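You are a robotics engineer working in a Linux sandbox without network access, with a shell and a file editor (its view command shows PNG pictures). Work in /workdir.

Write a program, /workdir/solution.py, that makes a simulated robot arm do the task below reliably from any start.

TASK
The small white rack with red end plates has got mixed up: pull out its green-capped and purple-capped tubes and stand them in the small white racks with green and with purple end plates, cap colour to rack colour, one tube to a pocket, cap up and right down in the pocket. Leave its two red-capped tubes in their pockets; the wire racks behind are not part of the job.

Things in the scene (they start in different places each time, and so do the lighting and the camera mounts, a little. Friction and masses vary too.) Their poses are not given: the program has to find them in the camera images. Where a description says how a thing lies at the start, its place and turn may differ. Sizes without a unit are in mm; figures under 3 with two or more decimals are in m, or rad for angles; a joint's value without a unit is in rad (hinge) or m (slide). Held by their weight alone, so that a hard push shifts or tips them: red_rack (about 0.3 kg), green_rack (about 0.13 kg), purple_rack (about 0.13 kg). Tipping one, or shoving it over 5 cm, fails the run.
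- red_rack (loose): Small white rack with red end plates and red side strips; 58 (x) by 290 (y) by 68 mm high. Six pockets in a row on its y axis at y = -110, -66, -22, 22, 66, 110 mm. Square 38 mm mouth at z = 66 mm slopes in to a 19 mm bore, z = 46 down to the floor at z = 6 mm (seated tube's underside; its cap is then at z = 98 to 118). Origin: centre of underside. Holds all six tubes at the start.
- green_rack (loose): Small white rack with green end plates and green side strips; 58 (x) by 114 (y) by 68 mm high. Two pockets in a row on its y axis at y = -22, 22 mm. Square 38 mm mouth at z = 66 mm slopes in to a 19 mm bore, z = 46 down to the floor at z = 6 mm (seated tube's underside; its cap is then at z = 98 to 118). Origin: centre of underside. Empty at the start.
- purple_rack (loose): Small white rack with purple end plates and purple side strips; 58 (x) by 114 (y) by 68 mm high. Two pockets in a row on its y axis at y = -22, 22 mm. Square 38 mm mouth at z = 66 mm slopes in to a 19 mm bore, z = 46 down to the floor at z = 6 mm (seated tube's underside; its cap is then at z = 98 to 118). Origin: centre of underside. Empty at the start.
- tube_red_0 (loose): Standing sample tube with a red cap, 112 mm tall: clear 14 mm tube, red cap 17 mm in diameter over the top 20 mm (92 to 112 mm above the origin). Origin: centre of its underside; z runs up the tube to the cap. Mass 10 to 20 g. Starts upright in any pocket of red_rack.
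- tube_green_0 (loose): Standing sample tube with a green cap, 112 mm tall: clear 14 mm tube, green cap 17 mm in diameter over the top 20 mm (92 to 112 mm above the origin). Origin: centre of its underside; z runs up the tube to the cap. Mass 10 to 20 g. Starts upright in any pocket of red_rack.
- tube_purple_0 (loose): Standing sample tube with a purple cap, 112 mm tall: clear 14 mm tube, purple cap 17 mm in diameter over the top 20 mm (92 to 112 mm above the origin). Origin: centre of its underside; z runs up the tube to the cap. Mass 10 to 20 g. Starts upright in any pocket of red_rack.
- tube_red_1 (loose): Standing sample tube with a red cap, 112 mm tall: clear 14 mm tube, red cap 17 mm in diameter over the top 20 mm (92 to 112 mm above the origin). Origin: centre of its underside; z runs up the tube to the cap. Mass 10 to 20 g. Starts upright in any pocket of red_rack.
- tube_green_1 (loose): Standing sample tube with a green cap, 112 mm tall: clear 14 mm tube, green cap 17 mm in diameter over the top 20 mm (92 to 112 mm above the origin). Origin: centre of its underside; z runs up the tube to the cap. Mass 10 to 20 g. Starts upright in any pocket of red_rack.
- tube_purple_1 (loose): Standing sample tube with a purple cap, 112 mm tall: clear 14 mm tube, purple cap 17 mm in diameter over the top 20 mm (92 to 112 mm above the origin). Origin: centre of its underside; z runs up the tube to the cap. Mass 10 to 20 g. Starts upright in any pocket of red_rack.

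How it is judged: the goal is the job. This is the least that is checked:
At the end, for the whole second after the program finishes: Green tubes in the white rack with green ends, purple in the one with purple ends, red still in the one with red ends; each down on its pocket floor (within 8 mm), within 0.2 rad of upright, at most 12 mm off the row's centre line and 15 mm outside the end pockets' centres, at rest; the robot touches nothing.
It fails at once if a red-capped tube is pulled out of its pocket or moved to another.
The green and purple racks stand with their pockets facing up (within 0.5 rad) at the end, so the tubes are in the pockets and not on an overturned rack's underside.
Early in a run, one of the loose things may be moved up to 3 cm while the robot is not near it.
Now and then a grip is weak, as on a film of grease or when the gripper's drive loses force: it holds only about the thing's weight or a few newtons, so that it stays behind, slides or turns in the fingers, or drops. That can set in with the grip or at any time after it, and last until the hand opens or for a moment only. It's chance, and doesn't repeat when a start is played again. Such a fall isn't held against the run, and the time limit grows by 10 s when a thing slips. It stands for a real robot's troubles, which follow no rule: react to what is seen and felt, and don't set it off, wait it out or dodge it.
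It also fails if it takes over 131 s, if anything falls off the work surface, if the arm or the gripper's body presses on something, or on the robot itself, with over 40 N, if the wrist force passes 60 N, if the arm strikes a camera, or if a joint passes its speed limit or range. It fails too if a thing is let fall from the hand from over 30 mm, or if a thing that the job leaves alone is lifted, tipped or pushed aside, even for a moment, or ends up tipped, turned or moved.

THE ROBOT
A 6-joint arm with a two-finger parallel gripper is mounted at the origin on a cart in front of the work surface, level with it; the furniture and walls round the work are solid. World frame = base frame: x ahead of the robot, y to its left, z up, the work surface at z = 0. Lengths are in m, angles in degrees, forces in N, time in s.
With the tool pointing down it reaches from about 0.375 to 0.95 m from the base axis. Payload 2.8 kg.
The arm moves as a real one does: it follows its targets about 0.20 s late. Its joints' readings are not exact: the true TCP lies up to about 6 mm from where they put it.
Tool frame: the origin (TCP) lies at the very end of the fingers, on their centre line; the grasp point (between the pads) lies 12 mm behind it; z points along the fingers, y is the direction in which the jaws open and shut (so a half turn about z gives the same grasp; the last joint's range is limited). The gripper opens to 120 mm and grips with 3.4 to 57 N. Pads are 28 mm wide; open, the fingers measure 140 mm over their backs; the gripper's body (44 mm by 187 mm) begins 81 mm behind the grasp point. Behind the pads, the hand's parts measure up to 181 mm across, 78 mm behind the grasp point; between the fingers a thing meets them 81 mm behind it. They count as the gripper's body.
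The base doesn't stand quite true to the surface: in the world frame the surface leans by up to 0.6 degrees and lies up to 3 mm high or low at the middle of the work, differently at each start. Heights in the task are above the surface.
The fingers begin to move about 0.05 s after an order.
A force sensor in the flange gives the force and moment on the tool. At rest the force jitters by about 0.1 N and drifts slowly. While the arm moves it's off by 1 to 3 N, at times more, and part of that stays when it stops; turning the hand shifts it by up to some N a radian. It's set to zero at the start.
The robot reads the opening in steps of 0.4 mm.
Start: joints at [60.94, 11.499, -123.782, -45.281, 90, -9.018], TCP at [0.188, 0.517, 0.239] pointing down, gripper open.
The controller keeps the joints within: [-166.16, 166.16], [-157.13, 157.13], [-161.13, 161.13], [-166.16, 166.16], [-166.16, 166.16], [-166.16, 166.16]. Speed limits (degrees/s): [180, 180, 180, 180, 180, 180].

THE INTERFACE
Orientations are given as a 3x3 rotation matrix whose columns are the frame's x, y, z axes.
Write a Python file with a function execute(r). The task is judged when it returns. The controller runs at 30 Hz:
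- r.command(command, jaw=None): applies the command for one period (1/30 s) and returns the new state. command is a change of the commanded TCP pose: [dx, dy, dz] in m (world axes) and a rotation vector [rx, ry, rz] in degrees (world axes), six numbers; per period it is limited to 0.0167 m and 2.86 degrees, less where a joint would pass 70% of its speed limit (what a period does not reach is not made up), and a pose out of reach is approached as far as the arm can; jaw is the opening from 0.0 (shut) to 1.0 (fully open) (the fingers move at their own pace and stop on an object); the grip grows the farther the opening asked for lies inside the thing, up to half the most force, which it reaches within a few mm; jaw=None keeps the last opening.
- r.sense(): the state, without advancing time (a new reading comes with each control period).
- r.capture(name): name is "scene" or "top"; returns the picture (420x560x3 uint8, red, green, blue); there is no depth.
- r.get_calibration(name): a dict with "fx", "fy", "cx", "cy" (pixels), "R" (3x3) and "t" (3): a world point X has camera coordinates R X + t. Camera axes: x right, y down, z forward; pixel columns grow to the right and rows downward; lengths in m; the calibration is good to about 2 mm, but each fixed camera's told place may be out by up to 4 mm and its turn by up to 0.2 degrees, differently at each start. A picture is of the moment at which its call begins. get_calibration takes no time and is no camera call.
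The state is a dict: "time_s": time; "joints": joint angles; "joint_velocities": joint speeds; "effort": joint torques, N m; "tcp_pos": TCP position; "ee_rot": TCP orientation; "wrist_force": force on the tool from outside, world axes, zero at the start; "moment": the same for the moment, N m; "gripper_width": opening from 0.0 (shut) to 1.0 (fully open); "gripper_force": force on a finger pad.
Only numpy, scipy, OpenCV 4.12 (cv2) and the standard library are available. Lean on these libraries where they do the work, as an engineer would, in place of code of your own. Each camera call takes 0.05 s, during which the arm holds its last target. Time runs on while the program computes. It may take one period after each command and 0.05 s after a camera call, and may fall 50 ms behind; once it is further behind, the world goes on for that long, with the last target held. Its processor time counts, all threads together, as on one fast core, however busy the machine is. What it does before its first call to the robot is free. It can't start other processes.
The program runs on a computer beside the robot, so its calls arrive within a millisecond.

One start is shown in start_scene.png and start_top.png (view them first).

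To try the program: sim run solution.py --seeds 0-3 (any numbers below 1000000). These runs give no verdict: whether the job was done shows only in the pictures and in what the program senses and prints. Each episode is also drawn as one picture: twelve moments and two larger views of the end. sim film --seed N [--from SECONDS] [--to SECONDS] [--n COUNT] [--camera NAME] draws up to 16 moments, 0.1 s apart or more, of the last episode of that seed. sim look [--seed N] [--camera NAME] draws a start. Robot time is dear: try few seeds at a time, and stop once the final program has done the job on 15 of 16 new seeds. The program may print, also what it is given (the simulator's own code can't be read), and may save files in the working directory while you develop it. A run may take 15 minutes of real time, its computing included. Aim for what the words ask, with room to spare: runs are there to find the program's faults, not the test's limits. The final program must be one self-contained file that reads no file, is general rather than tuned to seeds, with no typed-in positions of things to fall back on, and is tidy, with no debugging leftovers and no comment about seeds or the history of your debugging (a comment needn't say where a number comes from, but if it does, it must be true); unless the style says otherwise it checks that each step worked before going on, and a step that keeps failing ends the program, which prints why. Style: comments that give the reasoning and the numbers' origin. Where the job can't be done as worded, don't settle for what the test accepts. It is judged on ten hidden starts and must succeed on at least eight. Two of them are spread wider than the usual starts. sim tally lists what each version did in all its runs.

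View /workdir/start_scene.png

View /workdir/start_top.png

```bash
cd /workdir; ls -la; sim --help; nproc; python3 -c "import numpy, scipy, cv2; print(numpy.__version__, scipy.__version__, cv2.__version__)"
```

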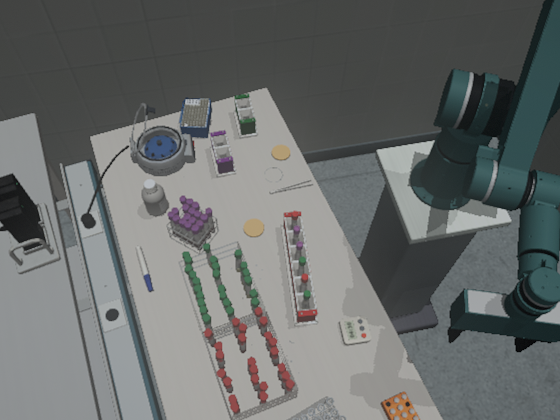

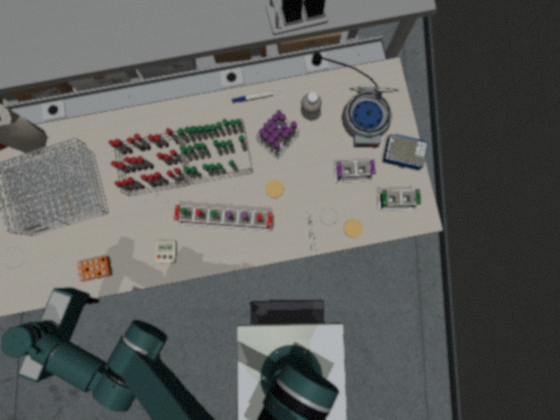

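```text
total 632
drwxr-xr-x  3 agent agent   4096 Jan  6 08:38 .
drwxr-xr-x 23 root  root    4096 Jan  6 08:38 ..
drwxr-xr-x  2 agent agent   4096 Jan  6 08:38 pics
-rw-r--r--  1 agent agent 271514 Jan  1  1970 start_scene.png
-rw-r--r--  1 agent agent 359969 Jan  1  1970 start_top.png
usage: sim [-h] {run,look,film,tally} ...

positional arguments:
  {run,look,film,tally}

options:
  -h, --help            show this help message and exit
4
2.3.5 1.16.1 4.12.0
```

```bash
cd /workdir; ls pics; for c in run look film tally; do sim $c --help; done; sim look --seed 1; sim look --seed 2 --camera top; ls pics
```

```bash
cd /workdir; python3 -c "
import cv2
a=cv2.imread('start_top.png');b=cv2.imread('start_scene.png')
cv2.imwrite('/tmp/a.png',cv2.resize(a[130:260,160:440],None,fx=5,fy=5,interpolation=cv2.INTER_CUBIC))
cv2.imwrite('/tmp/b.png',cv2.resize(b[80:340,180:360],None,fx=5,fy=5,interpolation=cv2.INTER_CUBIC))
"
```

View /tmp/a.png

View /tmp/b.png

```text
usage: sim run [-h] [--seeds SEEDS] [--film] program

positional arguments:
  program

options:
  -h, --help     show this help message and exit
  --seeds SEEDS
  --film
usage: sim look [-h] [--seed SEED] [--camera CAMERA]

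options:
  -h, --help       show this help message and exit
  --seed SEED
  --camera CAMERA
usage: sim film [-h] [--seed SEED] [--from START] [--to STOP] [--n N]
                [--camera CAMERA]

options:
  -h, --help       show this help message and exit
  --seed SEED
  --from START
  --to STOP
  --n N
  --camera CAMERA
usage: sim tally [-h] [program]

positional arguments:
  program

options:
  -h, --help  show this help message and exit
picture: /workdir/pics/look_1.png
picture: /workdir/pics/look_2.png
look_1.png
look_2.png
```

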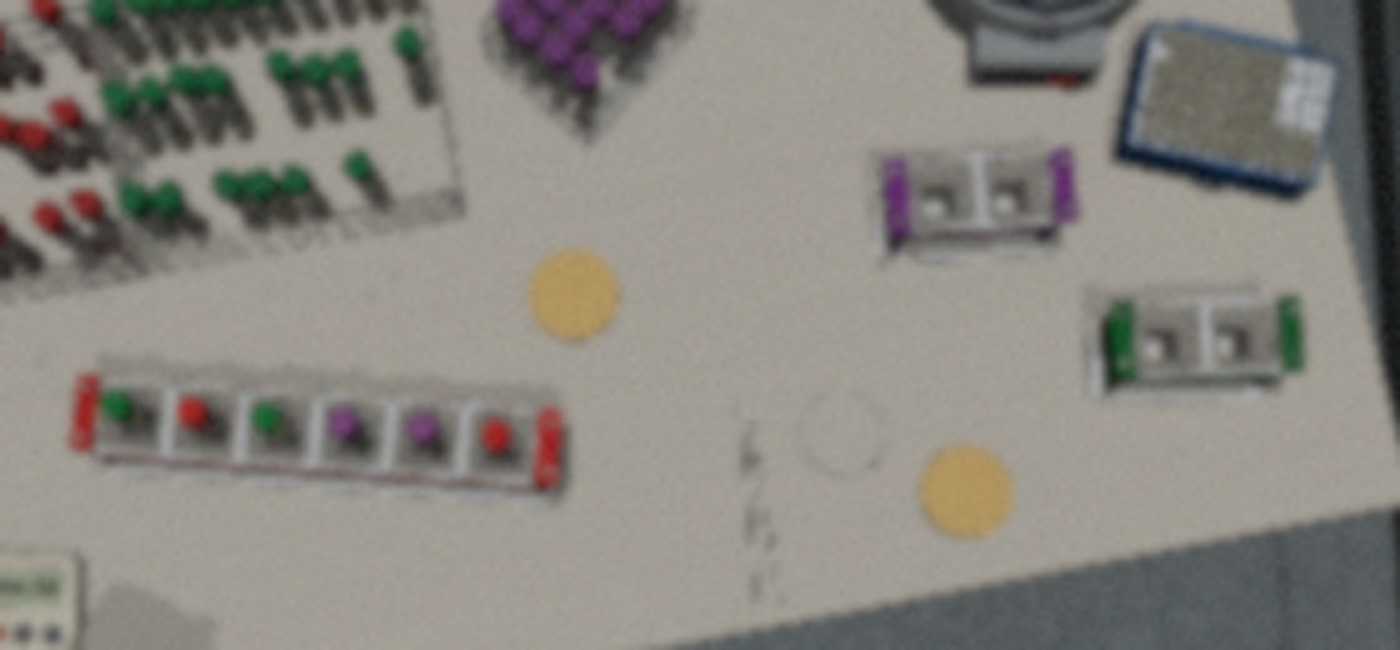

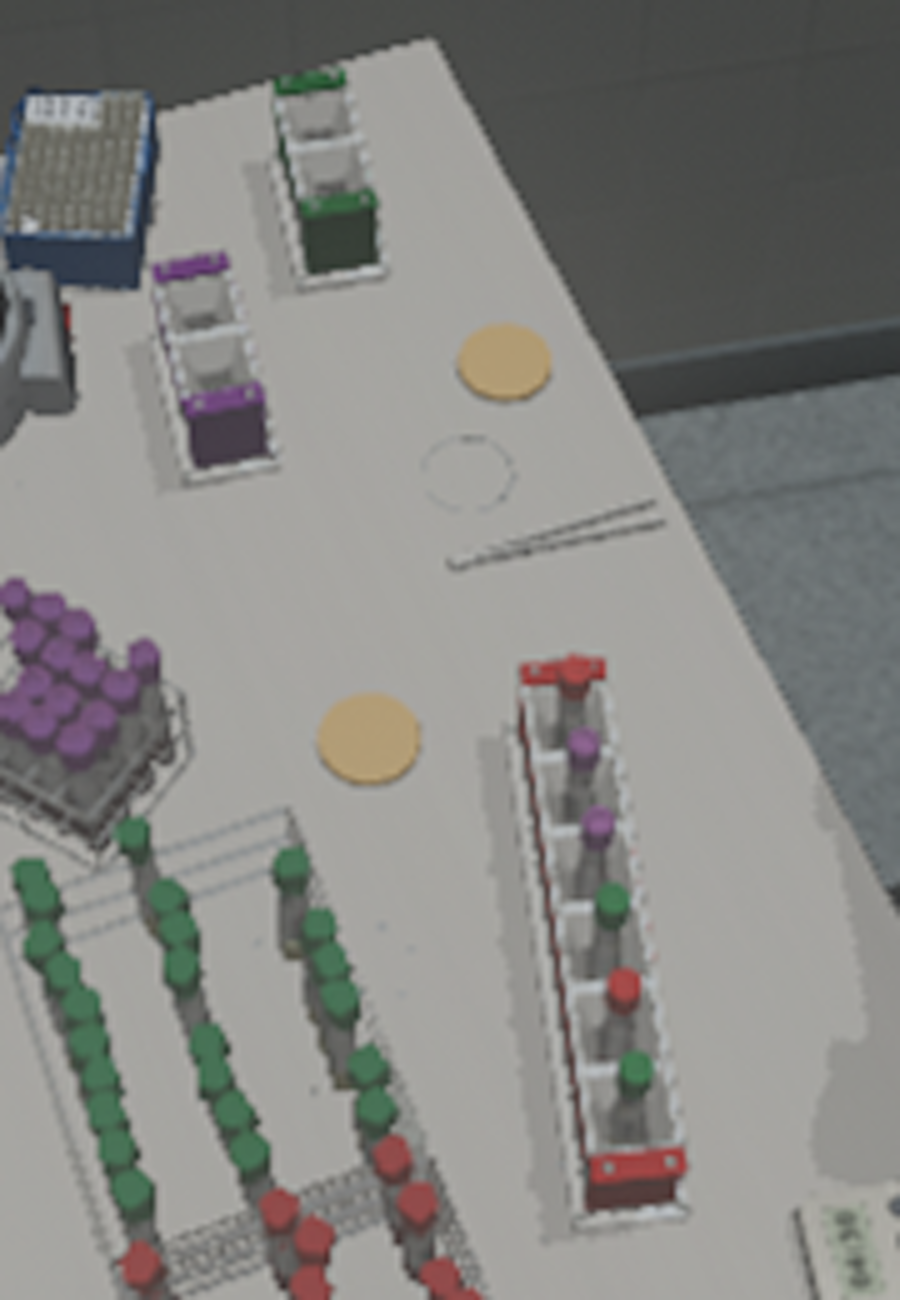

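```bash
cd /workdir; mkdir -p data; cat > grab.py <<'E'
import numpy as np, pickle, time, os
def execute(r):
    d={}
    for n in ("scene","top"):
        d[n]=[r.capture(n) for _ in range(2)]; d[n+"_cal"]=r.get_calibration(n)
    d["state"]=r.sense()
    k=len(os.listdir("data"))
    name="data/s_%d.pkl"%(int(abs(d["top_cal"]["t"][0])*1e7)%1000000)
    pickle.dump(d,open(name,"wb"))
    print(name)
    for n in ("scene","top"):
        c=d[n+"_cal"]; print(n,c["fx"],c["cx"],c["cy"],-np.array(c["R"]).T@np.array(c["t"]))
    print(d["state"])
E
time sim run grab.py --seeds 0-11 | tee grab.log | head -60; ls data
```

View /workdir/pics/look_1.png

```text
seed 0: ran (1.5 s)
  peaks (forces smoothed over 0.04 s; joint_speed as a share of its limit): {'wrist_N': 0.13, 'joint_speed': 0.0}
  printed:
    data/s_521953.pkl
    scene 516.984898167049 272.90677907546797 211.91633602764063 [0.65761237 0.7328671  1.21744752]
    top 438.16064854495926 278.7582482504652 205.18261338712284 [0.32942565 0.04908235 1.34290306]
    {'time_s': 0.2, 'joints': array([  60.94149193,   11.77706039, -123.79855532,  -45.01492863,
             89.99925059,   -9.01874799]), 'joint_velocities': array([-0.13592538,  0.04558672,  0.20271387, -0.19251136,  0.14610905,
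           -0.03839242]), 'effort': array([-1.15780432e-01, -2.33608387e+01,  2.41019006e+01, -3.85234314e+00,
           -1.51566728e-03,  3.83780650e-04]), 'tcp_pos': array([0.18762629, 0.51520333, 0.2348226 ]), 'ee_rot': array([[ 0.34264918,  0.93945147, -0.0047415 ],
           [ 0.9394137 , -0.34267861, -0.00856025],
           [-0.00966675, -0.00152106, -0.99995212]]), 'wrist_force': array([-0.66815686, -0.11582381, -0.295686  ]), 'moment': array([-0.00438968,  0.01225683,  0.00559448]), 'gripper_force': 0.0, 'gripper_width': 0.9997834776815455}
seed 1: ran (1.5 s)
  peaks (forces smoothed over 0.04 s; joint_speed as a share of its limit): {'wrist_N': 1.05, 'joint_speed': 0.01}
  printed:
    data/s_438326.pkl
    scene 516.984898167049 272.90677907546797 211.91633602764063 [0.68276544 0.75809882 1.21356006]
    top 438.16064854495926 278.7582482504652 205.18261338712284 [0.34252077 0.04584375 1.33849827]
    {'time_s': 0.2, 'joints': array([  60.9424786 ,   11.789493  , -124.17654994,  -45.00402017,
             90.00106683,   -9.01861449]), 'joint_velocities': array([-0.03866525, -0.41630077,  0.49049316, -0.44328688, -0.02668476,
           -0.18628734]), 'effort': array([-2.15285178e-01, -2.30523082e+01,  1.53256050e+01, -3.80660457e+00,
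           -2.06680501e-03,  8.17391304e-03]), 'tcp_pos': array([0.18595324, 0.51222706, 0.23167191]), 'ee_rot': array([[ 0.34259058,  0.93944927, -0.00817081],
           [ 0.93933851, -0.34267775, -0.01466736],
           [-0.01657919, -0.00265026, -0.99985904]]), 'wrist_force': array([ 0.16298038,  0.31695209, -0.42003343]), 'moment': array([-0.00199245, -0.00728761,  0.00297801]), 'gripper_force': 0.0, 'gripper_width': 0.9997834776815455}
seed 2: ran (1.5 s)
  peaks (forces smoothed over 0.04 s; joint_speed as a share of its limit): {'wrist_N': 1.05, 'joint_speed': 0.01}
  printed:
    data/s_562717.pkl
    scene 516.984898167049 272.90677907546797 211.91633602764063 [0.65122254 0.7292306  1.22597134]
    top 438.16064854495926 278.7582482504652 205.18261338712284 [0.3135627  0.02908361 1.36288916]
    {'time_s': 0.2, 'joints': array([  60.93962959,   11.79218512, -124.172031  ,  -45.00241202,
             90.00013681,   -9.01892864]), 'joint_velocities': array([ 0.01632867, -0.35301613,  0.66010047, -0.57591425,  0.06661182,
           -0.06915029]), 'effort': array([-6.27075791e-02, -2.33336574e+01,  1.51686355e+01, -3.80432461e+00,
            2.74981291e-03,  6.57841237e-03]), 'tcp_pos': array([0.18599604, 0.51224098, 0.23167681]), 'ee_rot': array([[ 0.34263214,  0.93943425, -0.0081555 ],
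           [ 0.93932337, -0.34271907, -0.0146715 ],
           [-0.01657796, -0.00263372, -0.99985911]]), 'wrist_force': array([-0.19302803, -0.68855648, -0.48617541]), 'moment': array([ 0.00305706,  0.00328805, -0.00803794]), 'gripper_force': 0.0, 'gripper_width': 0.9997834776815455}
seed 3: ran (1.5 s)
  peaks (forces smoothed over 0.04 s; joint_speed as a share of its limit): {'wrist_N': 0.03, 'joint_speed': 0.0}
  printed:
    data/s_493363.pkl
    scene 516.984898167049 272.90677907546797 211.91633602764063 [0.65010806 0.74541589 1.22677055]
    top 438.16064854495926 278.7582482504652 205.18261338712284 [0.3179728  0.03408526 1.35501436]
    {'time_s': 0.2, 'joints': array([  60.93578909,   11.50054055, -123.78721702,  -45.01629358,
             89.99713287,   -9.01742051]), 'joint_velocities': array([-0.02461042, -0.14498551, -0.13017176,  0.01052218, -0.0914714 ,
           -0.08397695]), 'effort': array([ 2.36856173e-01, -4.10000048e+01,  2.36752467e+01, -3.85877954e+00,
            4.43383616e-03,  3.47669819e-03]), 'tcp_pos': array([0.18795625, 0.51566781, 0.23753243]), 'ee_rot': array([[ 3.42782023e-01,  9.39412256e-01, -2.25789364e-03],
           [ 9.39403276e-01, -3.42788758e-01, -4.16561321e-03],
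           [-4.68720866e-03, -6.93175355e-04, -9.99988775e-01]]), 'wrist_force': array([-0.2960441 , -0.30968116,  0.09039637]), 'moment': array([-0.01167926, -0.00184639, -0.00200538]), 'gripper_force': 0.0, 'gripper_width': 0.9997834776815455}
seed 4: ran (1.5 s)
  peaks (forces smoothed over 0.04 s; joint_speed as a share of its limit): {'wrist_N': 0.13, 'joint_speed': 0.0}
  printed:
    data/s_479083.pkl
    scene 516.984898167049 272.90677907546797 211.91633602764063 [0.67624589 0.76254255 1.2361052 ]
    top 438.16064854495926 278.7582482504652 205.18261338712284 [0.34107341 0.04596591 1.33866775]
    {'time_s': 0.2, 'joints': array([  60.94220534,   11.7754608 , -123.79693778,  -45.01288496,
             90.00018356,   -9.01757134]), 'joint_velocities': array([ 0.19393691, -0.26627504,  0.28875908, -0.04679918, -0.05329582,
           -0.13023248]), 'effort': array([-1.51493135e-01, -2.31496053e+01,  2.42211988e+01, -3.86351552e+00,
            9.73977976e-03,  2.24926361e-04]), 'tcp_pos': array([0.18762049, 0.51521481, 0.23484354]), 'ee_rot': array([[ 0.34265688,  0.93944864, -0.00474568],
           [ 0.93941112, -0.34268631, -0.0085345 ],
           [-0.009644  , -0.00153374, -0.99995232]]), 'wrist_force': array([ 0.4183116 , -0.05791986, -0.1238437 ]), 'moment': array([ 0.00210535, -0.01108698,  0.01544898]), 'gripper_force': 0.0, 'gripper_width': 0.9997834776815455}
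s_438326.pkl
s_479083.pkl
s_481276.pkl
s_493363.pkl
s_521953.pkl
s_562717.pkl

real	0m9.010s
user	0m0.026s
sys	0m0.005s
```

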